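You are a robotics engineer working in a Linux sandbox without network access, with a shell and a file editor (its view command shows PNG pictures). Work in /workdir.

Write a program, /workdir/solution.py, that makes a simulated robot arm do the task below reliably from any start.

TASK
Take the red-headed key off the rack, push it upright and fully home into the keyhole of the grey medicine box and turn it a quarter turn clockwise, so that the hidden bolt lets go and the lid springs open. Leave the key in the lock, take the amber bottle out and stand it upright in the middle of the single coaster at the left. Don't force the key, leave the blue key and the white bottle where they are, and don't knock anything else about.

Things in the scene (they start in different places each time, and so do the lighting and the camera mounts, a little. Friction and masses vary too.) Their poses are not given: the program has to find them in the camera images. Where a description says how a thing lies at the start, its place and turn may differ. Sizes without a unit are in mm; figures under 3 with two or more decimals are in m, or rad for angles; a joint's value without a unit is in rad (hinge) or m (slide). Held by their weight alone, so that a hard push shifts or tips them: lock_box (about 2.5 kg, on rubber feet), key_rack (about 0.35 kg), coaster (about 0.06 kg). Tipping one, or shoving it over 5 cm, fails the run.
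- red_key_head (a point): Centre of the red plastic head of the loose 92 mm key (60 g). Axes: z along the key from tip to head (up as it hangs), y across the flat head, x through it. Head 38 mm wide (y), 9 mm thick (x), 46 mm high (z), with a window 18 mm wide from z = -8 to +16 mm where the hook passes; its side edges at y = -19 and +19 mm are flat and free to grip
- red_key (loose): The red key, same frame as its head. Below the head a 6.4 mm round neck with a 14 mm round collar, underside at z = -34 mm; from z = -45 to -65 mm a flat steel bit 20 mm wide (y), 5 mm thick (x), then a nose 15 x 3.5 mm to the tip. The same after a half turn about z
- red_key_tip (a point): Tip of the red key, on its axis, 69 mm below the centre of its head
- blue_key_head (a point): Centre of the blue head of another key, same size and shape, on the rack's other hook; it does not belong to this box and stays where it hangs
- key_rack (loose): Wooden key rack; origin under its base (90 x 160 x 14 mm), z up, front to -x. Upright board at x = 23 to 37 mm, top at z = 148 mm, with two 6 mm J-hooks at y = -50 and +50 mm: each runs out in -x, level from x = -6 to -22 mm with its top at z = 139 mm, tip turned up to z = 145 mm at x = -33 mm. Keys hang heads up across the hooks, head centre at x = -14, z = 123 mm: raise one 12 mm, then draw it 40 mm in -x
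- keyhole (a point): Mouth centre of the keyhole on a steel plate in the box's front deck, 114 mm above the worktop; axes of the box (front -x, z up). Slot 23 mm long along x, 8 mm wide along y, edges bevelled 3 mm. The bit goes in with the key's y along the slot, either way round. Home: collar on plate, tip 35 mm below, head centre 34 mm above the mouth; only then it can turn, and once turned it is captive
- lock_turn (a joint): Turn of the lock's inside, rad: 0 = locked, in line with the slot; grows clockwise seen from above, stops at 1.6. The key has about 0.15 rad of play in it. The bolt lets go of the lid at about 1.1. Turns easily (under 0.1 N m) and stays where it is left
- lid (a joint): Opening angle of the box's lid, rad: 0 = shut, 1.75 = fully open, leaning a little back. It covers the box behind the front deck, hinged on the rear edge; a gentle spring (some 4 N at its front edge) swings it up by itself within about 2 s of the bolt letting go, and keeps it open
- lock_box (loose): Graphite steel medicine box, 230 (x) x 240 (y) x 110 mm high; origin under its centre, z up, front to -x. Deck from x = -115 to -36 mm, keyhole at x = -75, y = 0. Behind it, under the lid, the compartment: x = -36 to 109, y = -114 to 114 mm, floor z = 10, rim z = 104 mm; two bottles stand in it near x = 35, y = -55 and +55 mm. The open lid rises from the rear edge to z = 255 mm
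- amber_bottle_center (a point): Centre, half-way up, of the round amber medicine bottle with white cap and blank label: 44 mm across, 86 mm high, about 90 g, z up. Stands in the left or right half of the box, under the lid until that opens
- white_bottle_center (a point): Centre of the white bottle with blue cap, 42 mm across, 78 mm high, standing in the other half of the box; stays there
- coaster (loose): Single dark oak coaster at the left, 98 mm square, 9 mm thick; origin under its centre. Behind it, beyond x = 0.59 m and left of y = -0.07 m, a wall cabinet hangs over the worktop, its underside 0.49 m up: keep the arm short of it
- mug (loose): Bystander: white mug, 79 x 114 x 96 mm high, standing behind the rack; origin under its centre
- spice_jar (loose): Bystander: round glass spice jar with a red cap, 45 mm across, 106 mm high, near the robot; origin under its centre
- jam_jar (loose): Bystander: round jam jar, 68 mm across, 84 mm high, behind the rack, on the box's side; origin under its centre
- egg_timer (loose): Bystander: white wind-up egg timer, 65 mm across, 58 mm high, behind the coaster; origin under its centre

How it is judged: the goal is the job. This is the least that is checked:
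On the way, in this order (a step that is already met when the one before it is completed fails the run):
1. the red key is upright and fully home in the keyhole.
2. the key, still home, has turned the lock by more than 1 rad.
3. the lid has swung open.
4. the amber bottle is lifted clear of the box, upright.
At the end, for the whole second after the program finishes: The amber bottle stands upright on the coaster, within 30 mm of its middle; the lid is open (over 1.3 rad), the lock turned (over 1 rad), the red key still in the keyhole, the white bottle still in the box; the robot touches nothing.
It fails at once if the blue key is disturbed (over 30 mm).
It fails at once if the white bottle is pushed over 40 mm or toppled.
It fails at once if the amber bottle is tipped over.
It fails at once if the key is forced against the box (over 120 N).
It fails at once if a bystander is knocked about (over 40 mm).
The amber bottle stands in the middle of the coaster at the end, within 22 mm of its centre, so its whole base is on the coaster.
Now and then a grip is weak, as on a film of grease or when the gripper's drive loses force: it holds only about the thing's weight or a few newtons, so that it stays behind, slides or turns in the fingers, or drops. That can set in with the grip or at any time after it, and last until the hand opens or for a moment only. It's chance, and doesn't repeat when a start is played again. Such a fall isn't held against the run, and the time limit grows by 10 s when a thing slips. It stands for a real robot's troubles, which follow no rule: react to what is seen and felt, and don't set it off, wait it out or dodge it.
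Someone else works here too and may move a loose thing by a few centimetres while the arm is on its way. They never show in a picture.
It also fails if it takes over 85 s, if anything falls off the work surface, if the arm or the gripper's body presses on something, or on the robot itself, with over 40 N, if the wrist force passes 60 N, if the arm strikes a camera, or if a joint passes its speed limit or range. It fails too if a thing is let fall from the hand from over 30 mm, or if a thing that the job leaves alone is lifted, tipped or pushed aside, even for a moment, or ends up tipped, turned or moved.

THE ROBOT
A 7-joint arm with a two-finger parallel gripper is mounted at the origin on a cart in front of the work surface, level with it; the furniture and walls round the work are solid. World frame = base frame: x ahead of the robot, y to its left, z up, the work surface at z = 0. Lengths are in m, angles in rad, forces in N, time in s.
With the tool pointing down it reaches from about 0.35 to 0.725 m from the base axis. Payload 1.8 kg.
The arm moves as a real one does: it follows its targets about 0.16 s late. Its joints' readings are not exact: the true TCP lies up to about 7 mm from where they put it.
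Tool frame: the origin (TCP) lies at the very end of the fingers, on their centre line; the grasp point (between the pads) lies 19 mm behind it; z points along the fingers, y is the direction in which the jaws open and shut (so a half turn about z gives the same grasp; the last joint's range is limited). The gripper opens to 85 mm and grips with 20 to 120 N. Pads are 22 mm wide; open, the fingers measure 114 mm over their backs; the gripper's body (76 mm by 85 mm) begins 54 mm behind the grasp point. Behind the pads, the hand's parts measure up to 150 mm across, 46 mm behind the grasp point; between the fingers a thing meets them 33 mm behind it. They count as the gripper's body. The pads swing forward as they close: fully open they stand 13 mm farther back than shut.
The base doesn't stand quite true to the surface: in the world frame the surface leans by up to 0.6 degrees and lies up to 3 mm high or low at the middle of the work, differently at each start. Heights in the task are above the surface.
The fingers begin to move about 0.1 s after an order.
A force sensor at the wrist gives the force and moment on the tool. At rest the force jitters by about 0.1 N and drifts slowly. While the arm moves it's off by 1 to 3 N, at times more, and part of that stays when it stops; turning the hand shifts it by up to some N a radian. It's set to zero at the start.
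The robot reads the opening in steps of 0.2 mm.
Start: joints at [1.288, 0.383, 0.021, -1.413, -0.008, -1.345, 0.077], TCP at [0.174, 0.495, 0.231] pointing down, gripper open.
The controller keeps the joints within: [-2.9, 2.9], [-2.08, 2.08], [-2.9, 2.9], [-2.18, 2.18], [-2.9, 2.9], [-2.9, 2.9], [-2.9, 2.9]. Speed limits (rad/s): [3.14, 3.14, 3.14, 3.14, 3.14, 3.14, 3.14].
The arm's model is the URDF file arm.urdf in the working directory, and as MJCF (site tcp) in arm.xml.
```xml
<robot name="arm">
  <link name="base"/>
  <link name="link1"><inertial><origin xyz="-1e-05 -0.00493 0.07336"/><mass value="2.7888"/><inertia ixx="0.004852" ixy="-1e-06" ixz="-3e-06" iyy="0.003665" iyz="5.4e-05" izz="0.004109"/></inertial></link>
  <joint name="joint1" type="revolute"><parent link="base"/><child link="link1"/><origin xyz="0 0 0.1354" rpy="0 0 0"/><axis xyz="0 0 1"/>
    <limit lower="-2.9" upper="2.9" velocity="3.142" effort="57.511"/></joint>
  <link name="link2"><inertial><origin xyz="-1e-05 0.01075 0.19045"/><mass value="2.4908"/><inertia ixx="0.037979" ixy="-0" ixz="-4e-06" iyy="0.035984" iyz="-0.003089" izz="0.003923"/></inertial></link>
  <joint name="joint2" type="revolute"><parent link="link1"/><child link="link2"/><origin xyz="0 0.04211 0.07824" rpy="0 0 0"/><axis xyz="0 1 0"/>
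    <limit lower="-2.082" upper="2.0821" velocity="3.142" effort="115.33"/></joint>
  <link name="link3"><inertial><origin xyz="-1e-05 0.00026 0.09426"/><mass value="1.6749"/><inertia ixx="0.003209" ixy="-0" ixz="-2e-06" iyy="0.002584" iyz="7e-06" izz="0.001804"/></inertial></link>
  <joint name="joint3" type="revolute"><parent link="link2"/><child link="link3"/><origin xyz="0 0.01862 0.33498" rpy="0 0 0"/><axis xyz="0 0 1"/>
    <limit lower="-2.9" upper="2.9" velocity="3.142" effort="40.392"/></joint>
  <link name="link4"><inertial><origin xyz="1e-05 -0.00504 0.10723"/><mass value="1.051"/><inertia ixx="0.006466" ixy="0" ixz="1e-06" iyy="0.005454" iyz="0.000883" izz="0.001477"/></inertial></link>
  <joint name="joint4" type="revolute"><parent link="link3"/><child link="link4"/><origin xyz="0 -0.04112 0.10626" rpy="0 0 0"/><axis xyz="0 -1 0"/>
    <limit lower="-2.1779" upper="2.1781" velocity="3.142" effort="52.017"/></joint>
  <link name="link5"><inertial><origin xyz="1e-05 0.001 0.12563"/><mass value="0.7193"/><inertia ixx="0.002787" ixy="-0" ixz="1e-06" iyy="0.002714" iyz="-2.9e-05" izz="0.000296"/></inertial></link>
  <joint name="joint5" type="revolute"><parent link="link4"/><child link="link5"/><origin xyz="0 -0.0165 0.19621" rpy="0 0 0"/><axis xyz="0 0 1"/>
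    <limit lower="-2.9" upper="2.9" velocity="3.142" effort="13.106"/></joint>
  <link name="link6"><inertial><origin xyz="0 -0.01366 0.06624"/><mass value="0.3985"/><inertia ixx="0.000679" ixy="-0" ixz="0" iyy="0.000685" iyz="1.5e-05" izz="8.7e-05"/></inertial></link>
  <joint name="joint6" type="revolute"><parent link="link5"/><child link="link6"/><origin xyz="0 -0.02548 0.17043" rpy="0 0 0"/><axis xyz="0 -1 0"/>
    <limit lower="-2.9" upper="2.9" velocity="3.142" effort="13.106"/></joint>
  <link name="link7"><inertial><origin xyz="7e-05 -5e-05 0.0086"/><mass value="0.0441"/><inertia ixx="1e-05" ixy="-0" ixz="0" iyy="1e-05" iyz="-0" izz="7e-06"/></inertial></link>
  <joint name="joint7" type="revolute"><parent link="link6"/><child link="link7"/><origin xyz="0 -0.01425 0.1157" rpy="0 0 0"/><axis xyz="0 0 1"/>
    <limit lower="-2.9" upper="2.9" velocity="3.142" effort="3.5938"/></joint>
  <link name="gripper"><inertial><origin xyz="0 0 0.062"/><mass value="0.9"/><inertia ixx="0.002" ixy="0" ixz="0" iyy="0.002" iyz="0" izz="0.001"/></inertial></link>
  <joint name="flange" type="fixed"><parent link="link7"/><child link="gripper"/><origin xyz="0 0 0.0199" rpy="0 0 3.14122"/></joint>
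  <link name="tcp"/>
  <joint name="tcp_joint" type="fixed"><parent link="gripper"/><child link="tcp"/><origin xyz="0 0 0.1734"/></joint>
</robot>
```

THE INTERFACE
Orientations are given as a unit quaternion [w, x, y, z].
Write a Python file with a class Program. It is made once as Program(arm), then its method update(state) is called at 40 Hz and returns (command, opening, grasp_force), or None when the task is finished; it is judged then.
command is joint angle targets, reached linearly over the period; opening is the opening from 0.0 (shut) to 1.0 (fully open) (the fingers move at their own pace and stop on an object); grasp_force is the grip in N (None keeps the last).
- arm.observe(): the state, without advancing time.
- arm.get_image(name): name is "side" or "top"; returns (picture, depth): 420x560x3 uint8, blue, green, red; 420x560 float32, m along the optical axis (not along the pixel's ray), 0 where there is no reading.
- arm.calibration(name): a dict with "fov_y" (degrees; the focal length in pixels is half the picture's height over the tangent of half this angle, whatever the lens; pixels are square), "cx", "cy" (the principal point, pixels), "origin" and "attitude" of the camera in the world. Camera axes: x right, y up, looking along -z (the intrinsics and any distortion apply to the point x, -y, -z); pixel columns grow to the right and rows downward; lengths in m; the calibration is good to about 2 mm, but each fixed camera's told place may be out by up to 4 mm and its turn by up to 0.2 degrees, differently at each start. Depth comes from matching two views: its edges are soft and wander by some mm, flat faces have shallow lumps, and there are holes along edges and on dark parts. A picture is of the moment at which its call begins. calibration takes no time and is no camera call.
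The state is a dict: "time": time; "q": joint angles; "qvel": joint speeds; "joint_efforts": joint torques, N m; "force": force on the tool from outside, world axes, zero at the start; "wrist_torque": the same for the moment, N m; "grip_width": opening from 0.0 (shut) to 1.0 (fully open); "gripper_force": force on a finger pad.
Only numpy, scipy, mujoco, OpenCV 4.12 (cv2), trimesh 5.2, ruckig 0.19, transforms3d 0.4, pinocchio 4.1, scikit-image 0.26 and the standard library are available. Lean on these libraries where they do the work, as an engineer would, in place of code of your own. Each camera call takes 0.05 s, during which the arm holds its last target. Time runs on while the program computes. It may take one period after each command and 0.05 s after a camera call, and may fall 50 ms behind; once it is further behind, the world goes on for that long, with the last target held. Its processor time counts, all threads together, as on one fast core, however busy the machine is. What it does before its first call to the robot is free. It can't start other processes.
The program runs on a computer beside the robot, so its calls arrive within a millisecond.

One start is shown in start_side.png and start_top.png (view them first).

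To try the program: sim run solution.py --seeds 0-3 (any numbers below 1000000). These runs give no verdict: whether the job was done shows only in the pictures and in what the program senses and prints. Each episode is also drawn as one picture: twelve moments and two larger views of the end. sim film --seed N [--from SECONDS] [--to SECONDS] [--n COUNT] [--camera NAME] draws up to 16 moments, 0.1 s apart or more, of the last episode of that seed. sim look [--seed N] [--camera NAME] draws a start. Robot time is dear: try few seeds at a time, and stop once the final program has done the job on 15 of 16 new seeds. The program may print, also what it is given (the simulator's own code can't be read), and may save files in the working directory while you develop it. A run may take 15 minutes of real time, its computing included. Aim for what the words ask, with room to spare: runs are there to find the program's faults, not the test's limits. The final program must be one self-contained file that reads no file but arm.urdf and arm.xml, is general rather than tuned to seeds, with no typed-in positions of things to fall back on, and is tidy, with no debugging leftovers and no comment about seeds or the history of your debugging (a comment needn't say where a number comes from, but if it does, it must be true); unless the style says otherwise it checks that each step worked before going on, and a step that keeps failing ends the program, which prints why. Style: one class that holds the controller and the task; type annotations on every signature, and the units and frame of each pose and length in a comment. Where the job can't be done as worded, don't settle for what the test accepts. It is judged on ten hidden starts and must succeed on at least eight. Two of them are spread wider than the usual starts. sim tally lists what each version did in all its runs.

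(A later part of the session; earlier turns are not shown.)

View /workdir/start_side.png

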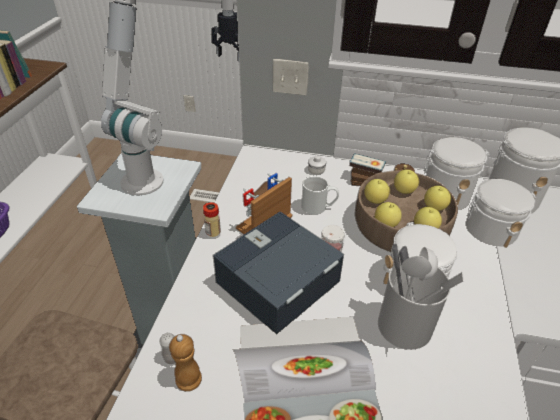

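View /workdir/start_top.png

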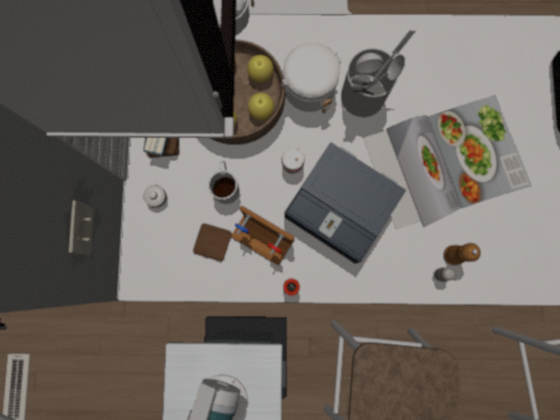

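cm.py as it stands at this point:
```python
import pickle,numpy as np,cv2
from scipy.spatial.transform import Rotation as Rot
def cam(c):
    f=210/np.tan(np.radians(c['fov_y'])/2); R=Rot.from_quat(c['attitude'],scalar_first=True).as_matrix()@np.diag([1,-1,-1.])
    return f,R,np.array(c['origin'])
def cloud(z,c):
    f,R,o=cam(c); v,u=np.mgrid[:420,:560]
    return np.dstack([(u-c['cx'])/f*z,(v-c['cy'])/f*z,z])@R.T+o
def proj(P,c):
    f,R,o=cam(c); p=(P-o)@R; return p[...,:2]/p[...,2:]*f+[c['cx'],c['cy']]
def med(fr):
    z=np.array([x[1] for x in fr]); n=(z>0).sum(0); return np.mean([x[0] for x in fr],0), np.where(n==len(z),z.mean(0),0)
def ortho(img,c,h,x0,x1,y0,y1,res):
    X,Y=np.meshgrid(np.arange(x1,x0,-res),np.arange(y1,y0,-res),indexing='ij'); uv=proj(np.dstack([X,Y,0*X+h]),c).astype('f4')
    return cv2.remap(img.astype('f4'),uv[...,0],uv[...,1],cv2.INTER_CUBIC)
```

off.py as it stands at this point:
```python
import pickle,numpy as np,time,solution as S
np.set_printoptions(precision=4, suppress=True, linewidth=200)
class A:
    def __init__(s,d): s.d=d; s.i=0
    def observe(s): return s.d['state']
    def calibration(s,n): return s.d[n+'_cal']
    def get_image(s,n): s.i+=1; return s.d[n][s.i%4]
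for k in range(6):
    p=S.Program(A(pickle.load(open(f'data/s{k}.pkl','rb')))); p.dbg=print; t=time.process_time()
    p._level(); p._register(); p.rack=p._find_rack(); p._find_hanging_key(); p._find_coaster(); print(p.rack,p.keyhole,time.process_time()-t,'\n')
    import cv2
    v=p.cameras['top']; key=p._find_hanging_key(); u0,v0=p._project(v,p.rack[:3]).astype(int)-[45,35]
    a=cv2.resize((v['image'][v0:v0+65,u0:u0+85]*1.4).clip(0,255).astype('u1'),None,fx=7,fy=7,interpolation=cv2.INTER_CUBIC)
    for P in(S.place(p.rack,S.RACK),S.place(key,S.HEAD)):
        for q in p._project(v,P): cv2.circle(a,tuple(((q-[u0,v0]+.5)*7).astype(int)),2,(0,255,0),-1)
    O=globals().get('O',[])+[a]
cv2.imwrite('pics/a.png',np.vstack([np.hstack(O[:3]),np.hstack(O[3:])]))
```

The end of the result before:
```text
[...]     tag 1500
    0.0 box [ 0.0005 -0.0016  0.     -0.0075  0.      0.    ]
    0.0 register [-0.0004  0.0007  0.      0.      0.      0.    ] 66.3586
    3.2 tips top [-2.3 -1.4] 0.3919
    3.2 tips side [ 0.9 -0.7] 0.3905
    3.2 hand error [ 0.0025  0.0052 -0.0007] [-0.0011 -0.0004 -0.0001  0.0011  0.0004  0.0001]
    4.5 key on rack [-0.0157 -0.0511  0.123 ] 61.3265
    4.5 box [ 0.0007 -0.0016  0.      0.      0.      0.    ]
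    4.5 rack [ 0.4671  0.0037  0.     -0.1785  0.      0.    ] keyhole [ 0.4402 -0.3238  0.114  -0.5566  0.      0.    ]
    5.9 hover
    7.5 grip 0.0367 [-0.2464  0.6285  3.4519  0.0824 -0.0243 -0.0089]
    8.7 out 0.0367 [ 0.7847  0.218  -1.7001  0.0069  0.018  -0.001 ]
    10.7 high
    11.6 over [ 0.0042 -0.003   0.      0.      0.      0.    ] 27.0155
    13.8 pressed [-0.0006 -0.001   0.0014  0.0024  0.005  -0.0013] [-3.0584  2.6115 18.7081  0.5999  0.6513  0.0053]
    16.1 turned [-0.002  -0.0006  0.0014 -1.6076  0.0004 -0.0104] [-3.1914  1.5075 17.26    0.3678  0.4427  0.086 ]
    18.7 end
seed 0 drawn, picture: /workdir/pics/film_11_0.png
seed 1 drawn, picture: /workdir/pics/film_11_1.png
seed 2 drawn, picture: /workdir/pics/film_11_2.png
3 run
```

```bash
cd /workdir; cat > show.py <<'E'
import sys,glob,pickle,numpy as np,cv2
def pr(v,P): s=(P-v['origin'])@v['turn']; return s[...,:2]/s[...,2:]*v['focal']+v['centre']
def crop(d,n,P,r=30,k=5):
    uv=pr(d['cams'][n],P); u,v=uv.round().astype(int); im=np.pad(d[n][0],((r,r),(r,r),(0,0)))
    a=cv2.resize((im[v:v+2*r,u:u+2*r]*(1.4 if n=='top' else 1.1)).clip(0,255).astype('u1'),None,fx=k,fy=k,interpolation=cv2.INTER_CUBIC)
    cv2.circle(a,tuple(((uv-[u,v]+r+.5)*k).astype(int)),2,(0,255,0),-1); return a
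def sheet(T,w=6,f='pics/a.png'):
    T=T+[0*T[0]]*(-len(T)%w); cv2.imwrite(f,np.vstack([np.hstack(T[i:i+w]) for i in range(0,len(T),w)]))
if __name__=='__main__':
  T=[]
  for pat in sys.argv[1:]:
    for f in sorted(glob.glob(f'out/{pat}*.pkl')):
        d=pickle.load(open(f,'rb')); P=d['hand'][:3]
        if 'cal' in f: A=[crop(d,n,P,15,10) for n in('top','side')]
        elif 'open' in f: A=[crop(d,n,d['vars']['keyhole'][:3]+[.07,-.03,0],75,2) for n in('top','side')]
        elif 'look' in f: A=[crop(d,'top',np.array([.42,0,.1]),150,1)]
        else: A=[crop(d,'side',P)]
        for a in A: cv2.putText(a,f[4:-4],(2,12),0,.45,(0,255,255)); T.append(a)
  sheet(T)
E
python3 show.py 1278 7034 1500
```

View /workdir/pics/a.png

View /workdir/pics/film_11_0.png

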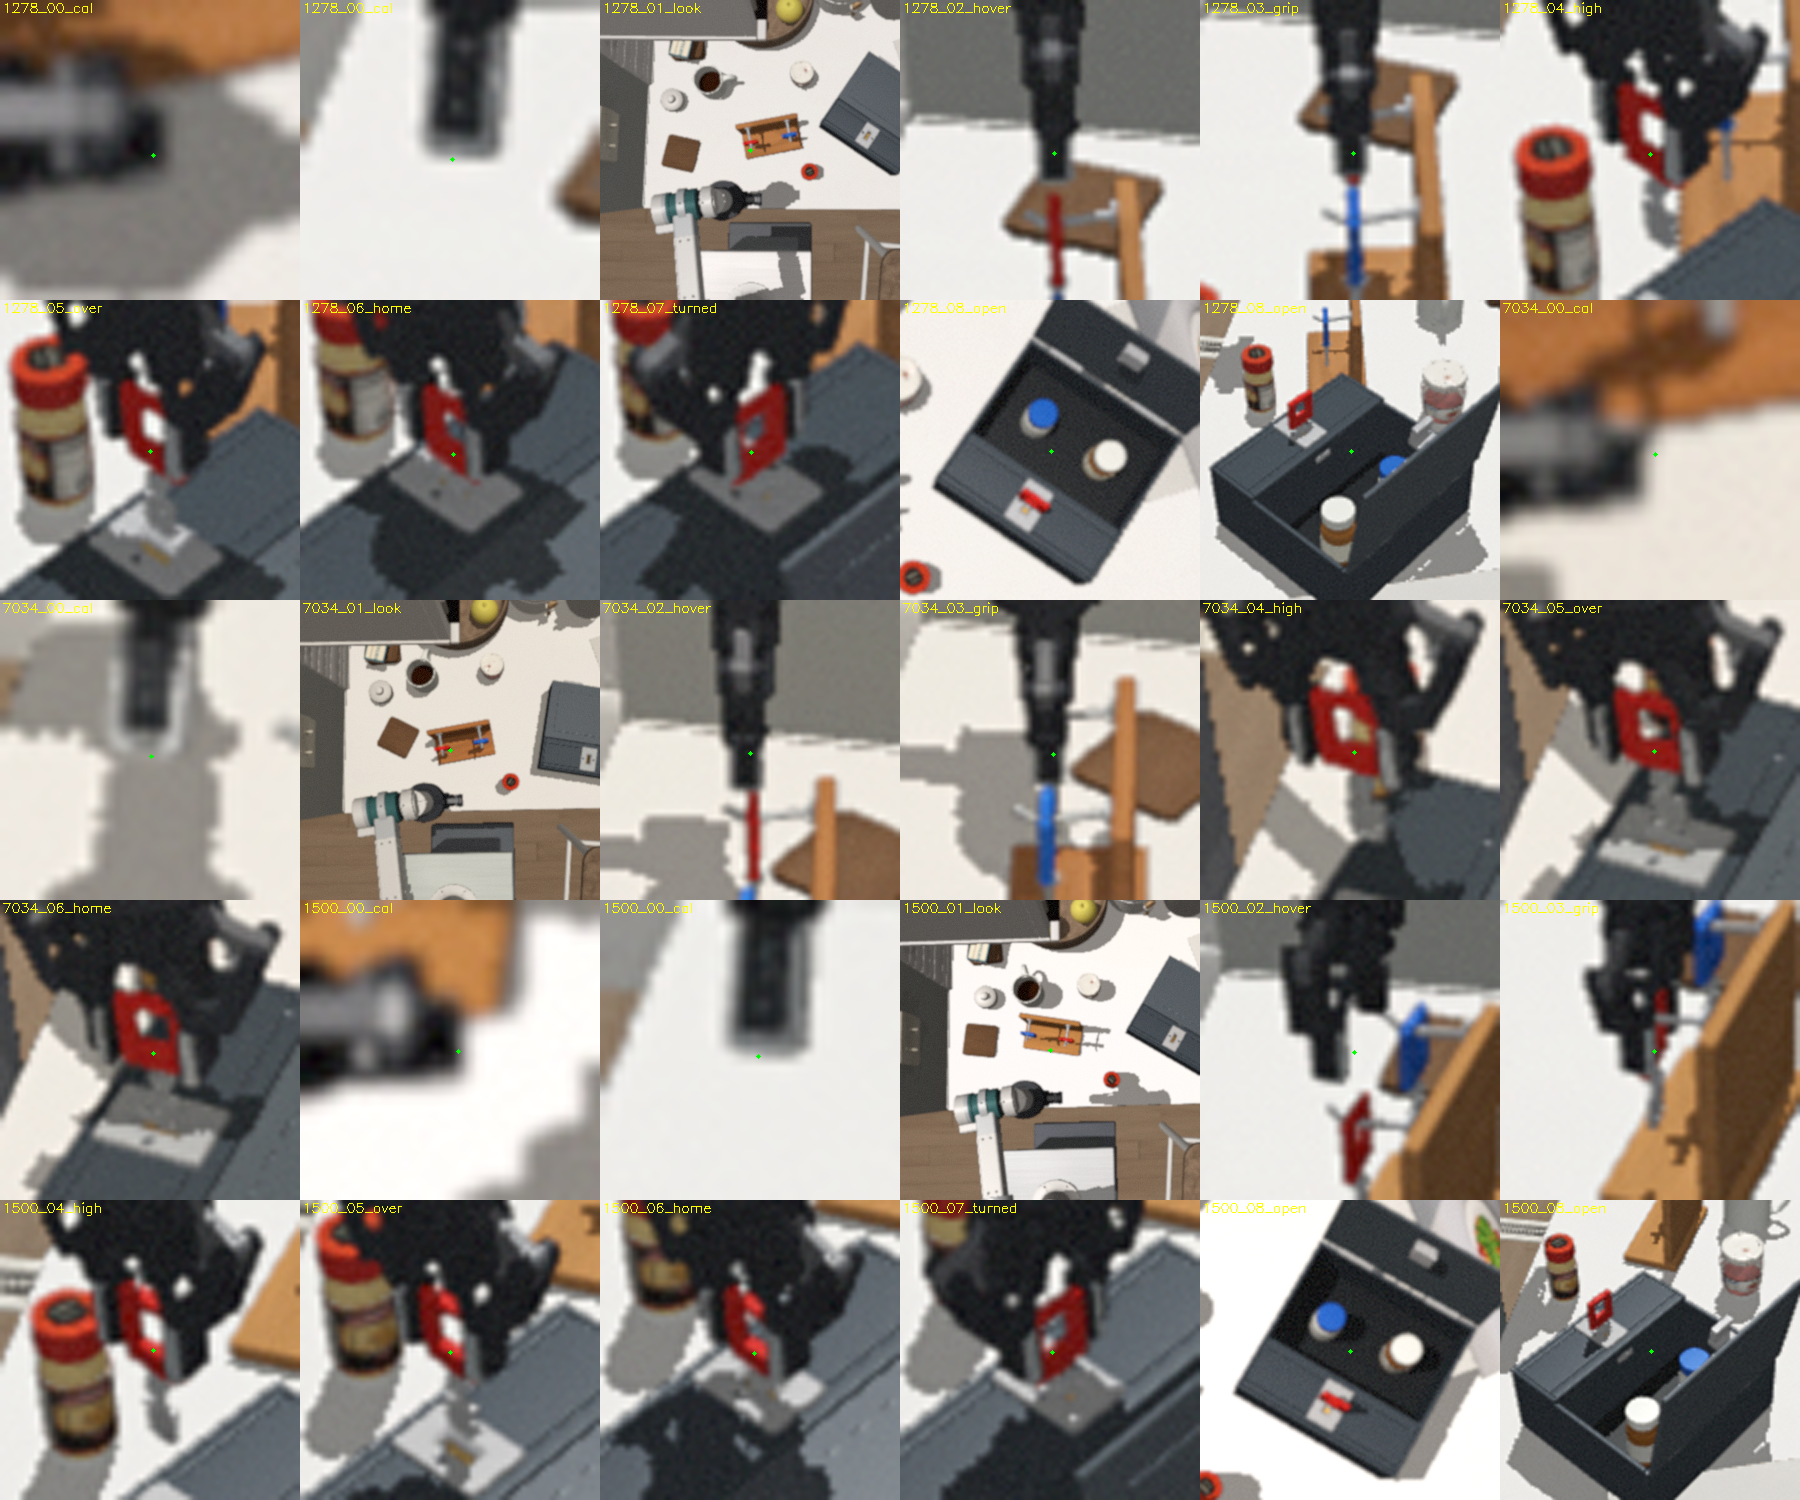

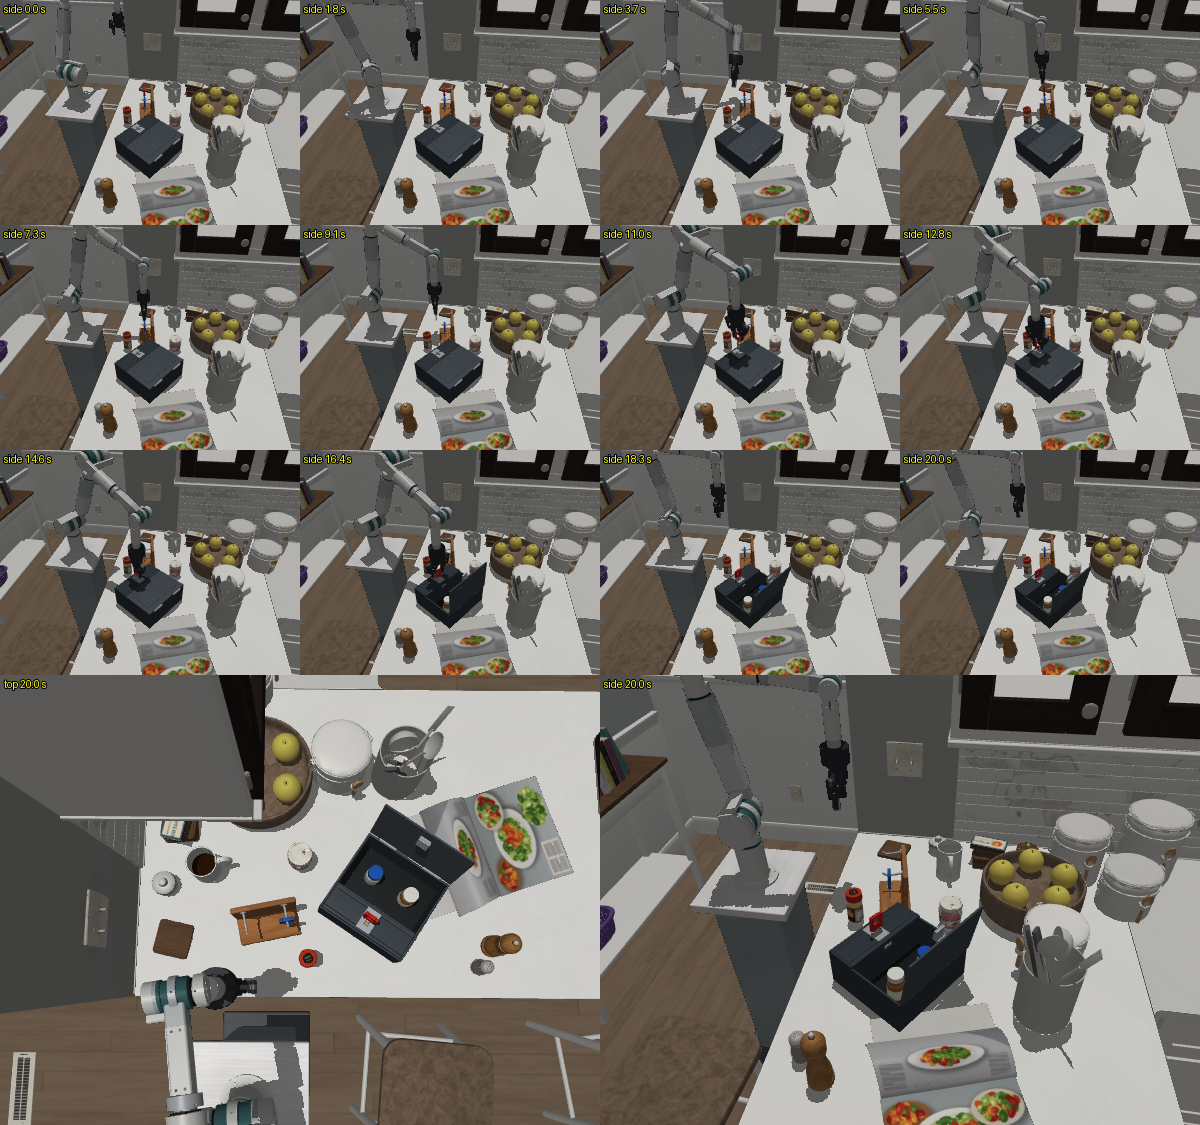

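```bash
cd /workdir; cat > v.py <<'E'
from cm import *
from show import *
np.set_printoptions(precision=2,suppress=True,linewidth=220)
S=pickle.load(open('pr/2.pkl','rb')); c=pickle.load(open('pr/log.pkl','rb'))['cal']['side']
u,v=proj(S['fk'][0],c).round().astype(int); print(med(S['side'])[0].max(2)[v-12:v+3,u-8:u+9].astype(int))
for f in['1278_02_hover','1278_00_cal','7034_00_cal']:
    d=pickle.load(open(f'out/{f}.pkl','rb')); u,v=pr(d['cams']['side'],d['hand'][:3]).round().astype(int); v+=5*('hover' in f); print(d['side'][0].max(2)[v-10:v+3,u-8:u+9])
L=np.load('out/1500_log.npy')
for r in L[::6]:
    if 5<r[0]<17: print('%.2f'%r[0],r[1:5]*1000,r[13:16],r[16:19],r[19:21])
E
python3 v.py
```

```text
[[ 29  35  44  40  30  26  23  23  25  26  27  64 173 213 219 217 217]
 [ 31  17  33  30  28  22  27  23  24  25  19  87 204 219 218 217 217]
 [ 78  34  24  28  30  24  21  19  23  22  22  91 208 219 217 216 216]
 [129  69  30  26  30  29  31  23  24  31  48  81 188 214 218 217 216]
 [134  82  44  45  50  33  29  26  24  45  84  90 182 214 216 217 217]
 [135 127 127 126  94  50  34  28  28  42  89  90 179 214 217 217 217]
 [134 134 134 133  97  48  28  31  31  38  88  86 160 211 218 217 217]
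 [134 133 133 133 137  82  37  30  28  36  89  83 154 211 218 218 218]
 [132 133 130 140 161 100  39  28  27  39  90  89 155 211 218 218 217]
 [130 128 131 168 171 103  38  28  28  39  78  90 147 210 218 217 217]
 [127 125 139 202 184 108  38  28  27  35  75  84 132 207 218 217 217]
 [128 129 165 209 188 111  40  28  28  28  69 100 171 212 218 218 218]
 [126 138 206 220 213 153  98  87  74  68  88 139 202 218 218 218 217]
 [125 142 209 220 219 211 195 189 174 166 168 188 213 218 217 217 217]
 [129 171 212 219 218 218 216 216 215 214 214 214 218 217 217 217 217]]
[[151 153 158 164 104  41  33  40  37  40  36  31  27  54 116 128 130]
 [212 212 218 217 168  87  42  35  36  36  31  29  59 133 154 158 165]
 [219 219 220 220 182 105  47  34  33  31  28  61 126 204 214 216 214]
 [218 218 220 220 199 137  68  36  28  32  35  85 161 213 219 220 220]
 [219 218 219 219 204 141  73  36  31  32  32  88 165 214 219 219 218]
 [219 218 219 219 203 141  73  34  36  33  35  89 165 214 220 220 220]
 [218 217 219 218 202 140  73  36  30  29  37  89 165 212 219 218 219]
 [218 218 219 219 205 142  70  33  27  28  36  76 119 149 165 171 195]
 [218 218 219 219 217 155  76  33  29  29  35  76  96 112 117 119 137]
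 [219 219 218 218 205 142  72  35  26  26  35  78  96 109 108 112 115]
 [218 219 221 216 178 121  75  48  49  50  56  79  99 111 113 113 112]
 [218 220 216 192 139 100  97  96  97  95  98 101 111 114 116 115 117]
 [218 217 192 143 108 107 108 108 112 111 113 116 115 115 115 115 114]]
[[218 219 219 218 220 176 103  45  35  47  37  57 100 126 209 219 218]
 [218 218 218 218 219 184 106  46  39  36  37  68 106 129 209 218 218]
 [218 218 218 218 219 184 109  47  43  36  32  76 127 137 209 219 219]
 [218 218 218 221 220 177  96  38  39  39  38  76 125 142 209 219 219]
 [218 220 218 219 220 164  83  41  39  34  42  81 110 151 210 219 218]
 [218 219 219 218 220 160  76  34  58  42  38  83 107 151 210 218 218]
 [218 219 219 218 218 155  65  37  43  41  42  81 104 157 211 220 218]
 [219 218 218 219 208 143  66  37  36  35  37  80 103 182 214 219 218]
 [219 218 219 219 204 145  94  74  70  60  60  97 103 186 214 219 217]
 [218 218 218 220 215 161 114 103 109 101 102 103 108 188 215 219 219]
 [219 218 218 219 219 198 163 148 148 134 128 124 151 206 218 218 218]
 [218 218 218 219 218 218 214 214 213 213 213 210 213 217 218 218 218]
 [219 218 219 218 217 219 219 220 220 220 219 219 218 219 218 218 219]]
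[[131 133 132 132 128  91  57  54  58  50  82 157 141 207 218 219 218]
 [134 134 132 137 155 107  64  54  53  52  89 148 142 207 218 217 218]
 [132 132 132 135 159 111  65  60  56  65 127 151 133 206 218 218 217]
 [132 133 133 136 167 108  61  52  55  64 139 154 131 203 219 218 217]
 [133 133 132 137 150 100  56  65  58  73 162 159 120 159 211 218 218]
 [131 132 132 141 150  94  54  62  55  72 162 145 121 141 206 220 218]
 [132 134 133 143 148  88  42  42  43  68 164 141 122 132 164 209 216]
 [143 134 133 143 148  97  57  53  50  74 162 138 125 129 137 156 167]
 [198 160 133 143 164 137 116 112 101 135 169 132 128 133 134 131 143]
 [216 174 144 138 161 165 137 120 125 163 171 125 128 134 131 132 151]
 [220 213 209 170 143 144 140 141 142 154 139 127 131 133 143 153 201]
 [219 219 221 210 162 136 135 138 139 139 134 134 132 144 199 213 218]
 [218 220 218 182 143 133 133 135 133 135 133 135 134 134 164 211 220]]
5.15 [ 393.28  -21.69  213.76 -116.71] [-2.82 -1.73 -0.45] [-0.    0.05  0.  ] [63.92  0.  ]
5.30 [ 430.44  -38.3   191.35 -163.2 ] [-1.51 -0.25 -1.27] [-0.   -0.01 -0.02] [63.92  0.  ]
5.45 [ 442.48  -43.68  184.09 -178.27] [-0.69 -0.93 -0.73] [ 0.03 -0.07 -0.02] [63.92  0.  ]
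5.60 [ 442.63  -43.75  184.   -178.45] [-0.54 -0.33  0.05] [-0.06 -0.06 -0.01] [63.92  0.  ]
5.75 [ 442.63  -43.75  184.   -178.45] [-0.96 -0.85  0.05] [ 0.02  0.   -0.03] [63.92  0.  ]
5.90 [ 442.63  -43.75  183.98 -178.45] [-1.26 -0.73  0.18] [-0.01  0.01 -0.02] [63.92  0.  ]
6.15 [ 442.63  -43.75  179.31 -178.45] [-1.4  -0.28  0.19] [-0.01  0.01 -0.02] [63.92  0.  ]
6.30 [ 442.63  -43.75  162.44 -178.45] [-0.28 -1.02  0.63] [-0.01 -0.   -0.  ] [63.92  0.  ]
6.45 [ 442.63  -43.75  138.3  -178.45] [-0.43 -0.58  1.01] [ 0.    0.01 -0.02] [63.92  0.  ]
6.60 [ 442.63  -43.75  117.97 -178.45] [-1.64 -2.05 -0.5 ] [-0.01  0.01 -0.02] [63.92  0.  ]
6.75 [ 442.63  -43.75  109.45 -178.45] [-0.   -0.12 -0.39] [-0.01  0.   -0.02] [63.92  0.  ]
6.90 [ 442.63  -43.75  109.   -178.45] [-1.35 -0.73 -0.01] [-0.01  0.01 -0.03] [63.92  0.  ]
7.05 [ 442.63  -43.75  109.   -178.45] [-1.26 -0.69  0.1 ] [ 0.    0.01 -0.01] [63.92  0.  ]
7.20 [ 442.63  -43.75  109.   -178.45] [-1.24 -0.88  0.18] [-0.01 -0.   -0.02] [58.25  0.  ]
7.35 [ 442.63  -43.75  109.   -178.45] [-1.88  0.    3.09] [ 0.07  0.01 -0.02] [36.69 79.61]
7.60 [ 442.63  -43.75  109.49 -178.45] [-1.36 -0.14  3.44] [ 0.05  0.01 -0.01] [36.69 79.53]
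7.75 [ 442.63  -43.75  119.06 -178.45] [-0.53 -0.31  2.43] [ 0.02 -0.13 -0.02] [36.69 79.53]
7.90 [ 442.54  -43.73  121.   -178.45] [-2.96 -1.46 -0.37] [-0.01  0.05 -0.02] [36.69 79.85]
8.05 [ 438.7   -43.04  121.   -178.45] [-1.   -0.25 -0.09] [ 0.01 -0.01 -0.01] [36.69 79.84]
8.20 [ 427.66  -41.05  121.   -178.45] [-0.24 -1.04  0.39] [-0.02 -0.05 -0.01] [36.69 79.84]
8.35 [ 413.31  -38.46  121.   -178.45] [-0.83 -0.34 -0.43] [-0.01 -0.01 -0.02] [36.69 79.85]
8.50 [ 402.27  -36.47  121.   -178.45] [-0.83 -1.45 -0.91] [ 0.01  0.01 -0.01] [36.69 79.85]
8.65 [ 398.42  -35.77  121.   -178.45] [-1.23 -0.96 -0.6 ] [-0.01  0.03 -0.03] [36.69 79.85]
8.80 [ 398.34  -35.76  124.   -178.45] [-1.05 -0.94 -0.48] [-0.03  0.02 -0.02] [36.69 79.85]
8.95 [ 398.34  -35.76  151.9  -178.45] [-1.4  -0.76 -1.71] [-0.01 -0.02 -0.01] [36.69 79.87]
9.10 [ 398.35  -35.84  197.12 -178.11] [-1.69 -1.45 -1.44] [-0.03  0.   -0.02] [36.69 79.87]
9.25 [ 399.62  -44.54  227.14 -142.09] [-0.56  0.9  -0.44] [ 0.04 -0.   -0.01] [36.69 79.87]
9.40 [404.32 -76.92 231.43  -8.  ] [-0.99  0.91  1.46] [ 0.05  0.01 -0.02] [36.69 79.86]
9.55 [ 412.42 -132.68  232.01  222.9 ] [ 0.56  0.01 -1.62] [ 0.04  0.02 -0.03] [36.69 79.86]
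9.70 [ 422.19 -200.    232.71  501.66] [ 1.49 -2.49  0.15] [ 0.01  0.02 -0.02] [36.69 79.84]
9.85 [ 431.24 -262.3   233.36  759.66] [-0.24 -0.14 -0.84] [-0.02  0.03 -0.01] [36.69 79.84]
10.00 [ 437.44 -305.02  233.8   936.56] [-2.05  0.54  1.81] [ 0.01 -0.   -0.01] [36.69 79.85]
10.15 [ 439.96 -322.36  233.99 1008.37] [ 0.95 -1.26 -1.36] [-0.09 -0.13 -0.01] [36.69 79.89]
10.30 [ 440.16 -323.78  234.   1014.25] [ 0.12 -3.37 -0.93] [-0.22  0.05 -0.01] [36.69 79.87]
10.45 [ 440.16 -323.78  234.   1014.25] [ 0.39  0.91 -0.93] [ 0.1  -0.04  0.  ] [36.69 79.89]
10.60 [ 440.16 -323.78  234.   1014.25] [-0.43 -0.73 -0.36] [-0.06  0.04  0.01] [36.69 79.88]
10.85 [ 440.16 -323.78  228.2  1014.25] [-0.23 -0.61 -0.56] [-0.    0.   -0.02] [36.69 79.89]
11.00 [ 440.16 -323.78  200.98 1014.25] [0.45 0.28 0.69] [ 0.05 -0.03  0.  ] [36.69 79.88]
11.15 [ 440.16 -323.78  180.3  1014.25] [-0.62  0.23 -0.73] [-0.02  0.01 -0.01] [36.69 79.89]
11.30 [ 440.16 -323.78  179.   1014.25] [-0.6  -0.25 -0.95] [-0.02  0.02 -0.01] [36.69 79.89]
11.45 [ 440.16 -323.78  179.   1014.25] [-0.24 -0.5  -0.52] [-0.03  0.03  0.  ] [36.69 79.89]
11.60 [ 440.16 -323.78  179.   1014.25] [-0.25 -0.31 -0.73] [-0.02  0.01  0.  ] [36.69 79.89]
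11.95 [ 440.16 -323.78  174.69 1014.25] [ 0.16 -0.42  0.42] [-0.01  0.01 -0.  ] [36.69 79.89]
12.10 [ 440.16 -323.78  170.29 1014.25] [-0.02 -0.13 -0.82] [-0.01  0.02  0.  ] [36.69 79.89]
12.25 [ 440.16 -323.78  165.82 1014.25] [ 0.48 -0.51 -0.75] [-0.01  0.    0.  ] [36.69 79.89]
12.40 [ 440.16 -323.78  161.6  1014.25] [-0.08  0.12  2.79] [ 0.05 -0.01  0.  ] [36.69 79.9 ]
12.55 [ 440.16 -323.78  157.28 1014.25] [-0.03 -0.89 -0.76] [-0.02  0.03 -0.01] [36.69 79.99]
12.70 [ 440.16 -323.78  152.94 1014.25] [-0.04 -1.11  0.19] [-0.04  0.03 -0.01] [36.69 79.99]
12.85 [ 440.16 -323.78  148.62 1014.25] [-0.27  0.28  0.04] [-0.05  0.02 -0.01] [36.69 79.99]
13.00 [ 440.16 -323.78  144.21 1014.25] [-0.17 -0.7  -0.65] [-0.06  0.05  0.  ] [36.69 79.99]
13.15 [ 440.16 -323.78  139.94 1014.25] [ 0.18 -0.79 -0.02] [-0.08  0.06 -0.  ] [36.69 79.99]
13.30 [ 440.16 -323.78  135.58 1014.25] [-0.53  0.09 -0.2 ] [-0.06  0.04  0.  ] [36.69 79.99]
13.45 [ 440.16 -323.78  131.15 1014.25] [-0.74 -0.79 -0.38] [-0.09  0.05 -0.  ] [36.69 79.99]
13.60 [ 440.15 -323.78  129.65 1014.25] [-2.35  0.7  13.45] [0.34 0.42 0.01] [36.69 81.18]
13.75 [ 439.99 -323.72  132.52 1014.25] [-3.09  2.32 17.96] [0.6  0.66 0.  ] [36.69 81.78]
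14.00 [ 439.77 -323.6   132.52  991.3 ] [-3.13  2.   17.89] [0.59 0.67 0.02] [36.69 81.8 ]
14.15 [ 439.67 -323.58  132.52  923.76] [-2.06  1.3  16.91] [0.41 0.51 0.04] [36.69 81.84]
14.30 [ 439.64 -323.58  132.52  815.44] [-0.73  0.87 14.19] [0.18 0.23 0.05] [36.69 81.77]
14.45 [ 439.64 -323.58  132.52  672.5 ] [ 0.   -0.39 13.29] [-0.01  0.02  0.06] [36.69 81.44]
14.60 [ 439.64 -323.58  132.52  503.03] [-1.08  0.07 13.84] [0.06 0.08 0.08] [36.69 81.42]
14.75 [ 439.64 -323.58  132.52  316.62] [-0.98 -0.09 14.6 ] [0.15 0.18 0.08] [36.69 81.43]
14.90 [ 439.64 -323.58  132.52  123.85] [-1.66  0.07 14.13] [0.19 0.26 0.09] [36.69 81.45]
15.05 [ 439.5  -323.58  132.52  -64.37] [-1.87 -0.08 14.14] [0.18 0.25 0.1 ] [36.69 81.48]
15.20 [ 439.42 -323.58  132.52 -237.36] [-1.31  1.89 13.63] [0.23 0.34 0.1 ] [36.69 81.53]
15.35 [ 439.21 -323.58  132.52 -385.34] [-2.89  1.23 15.06] [0.26 0.4  0.11] [36.69 81.56]
15.50 [ 439.03 -323.57  132.52 -499.9 ] [-3.4   1.36 15.47] [0.35 0.41 0.08] [36.69 81.66]
15.65 [ 438.6  -323.54  132.52 -574.57] [-3.77  2.43 18.23] [0.6  0.71 0.09] [36.69 81.78]
15.80 [ 438.06 -323.28  132.52 -605.11] [-4.32  2.92 18.28] [0.59 0.76 0.08] [36.69 81.85]
15.95 [ 437.97 -323.25  132.52 -605.75] [-2.64  1.22 16.65] [0.38 0.45 0.08] [36.69 81.86]
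16.10 [ 437.97 -323.25  132.52 -605.75] [-3.31  1.43 16.64] [0.38 0.43 0.1 ] [36.69 81.86]
16.35 [ 437.97 -323.25  132.52 -605.75] [-2.9   1.25 16.6 ] [0.37 0.43 0.08] [36.69 81.85]
16.50 [ 437.97 -323.25  132.52 -605.75] [-2.24 -2.36  1.3 ] [-0.13  0.08 -0.02] [57.11  0.  ]
16.65 [ 437.97 -323.25  132.52 -605.75] [-1.36 -0.25 -0.06] [ 0.03 -0.02 -0.01] [63.92  0.  ]
16.80 [ 437.97 -323.25  138.02 -605.75] [-1.81 -0.34 -0.22] [ 0.01 -0.01 -0.02] [63.92  0.  ]
16.95 [ 437.97 -323.25  170.57 -605.75] [-1.07 -0.48 -1.21] [-0.    0.01 -0.01] [63.92  0.  ]
```

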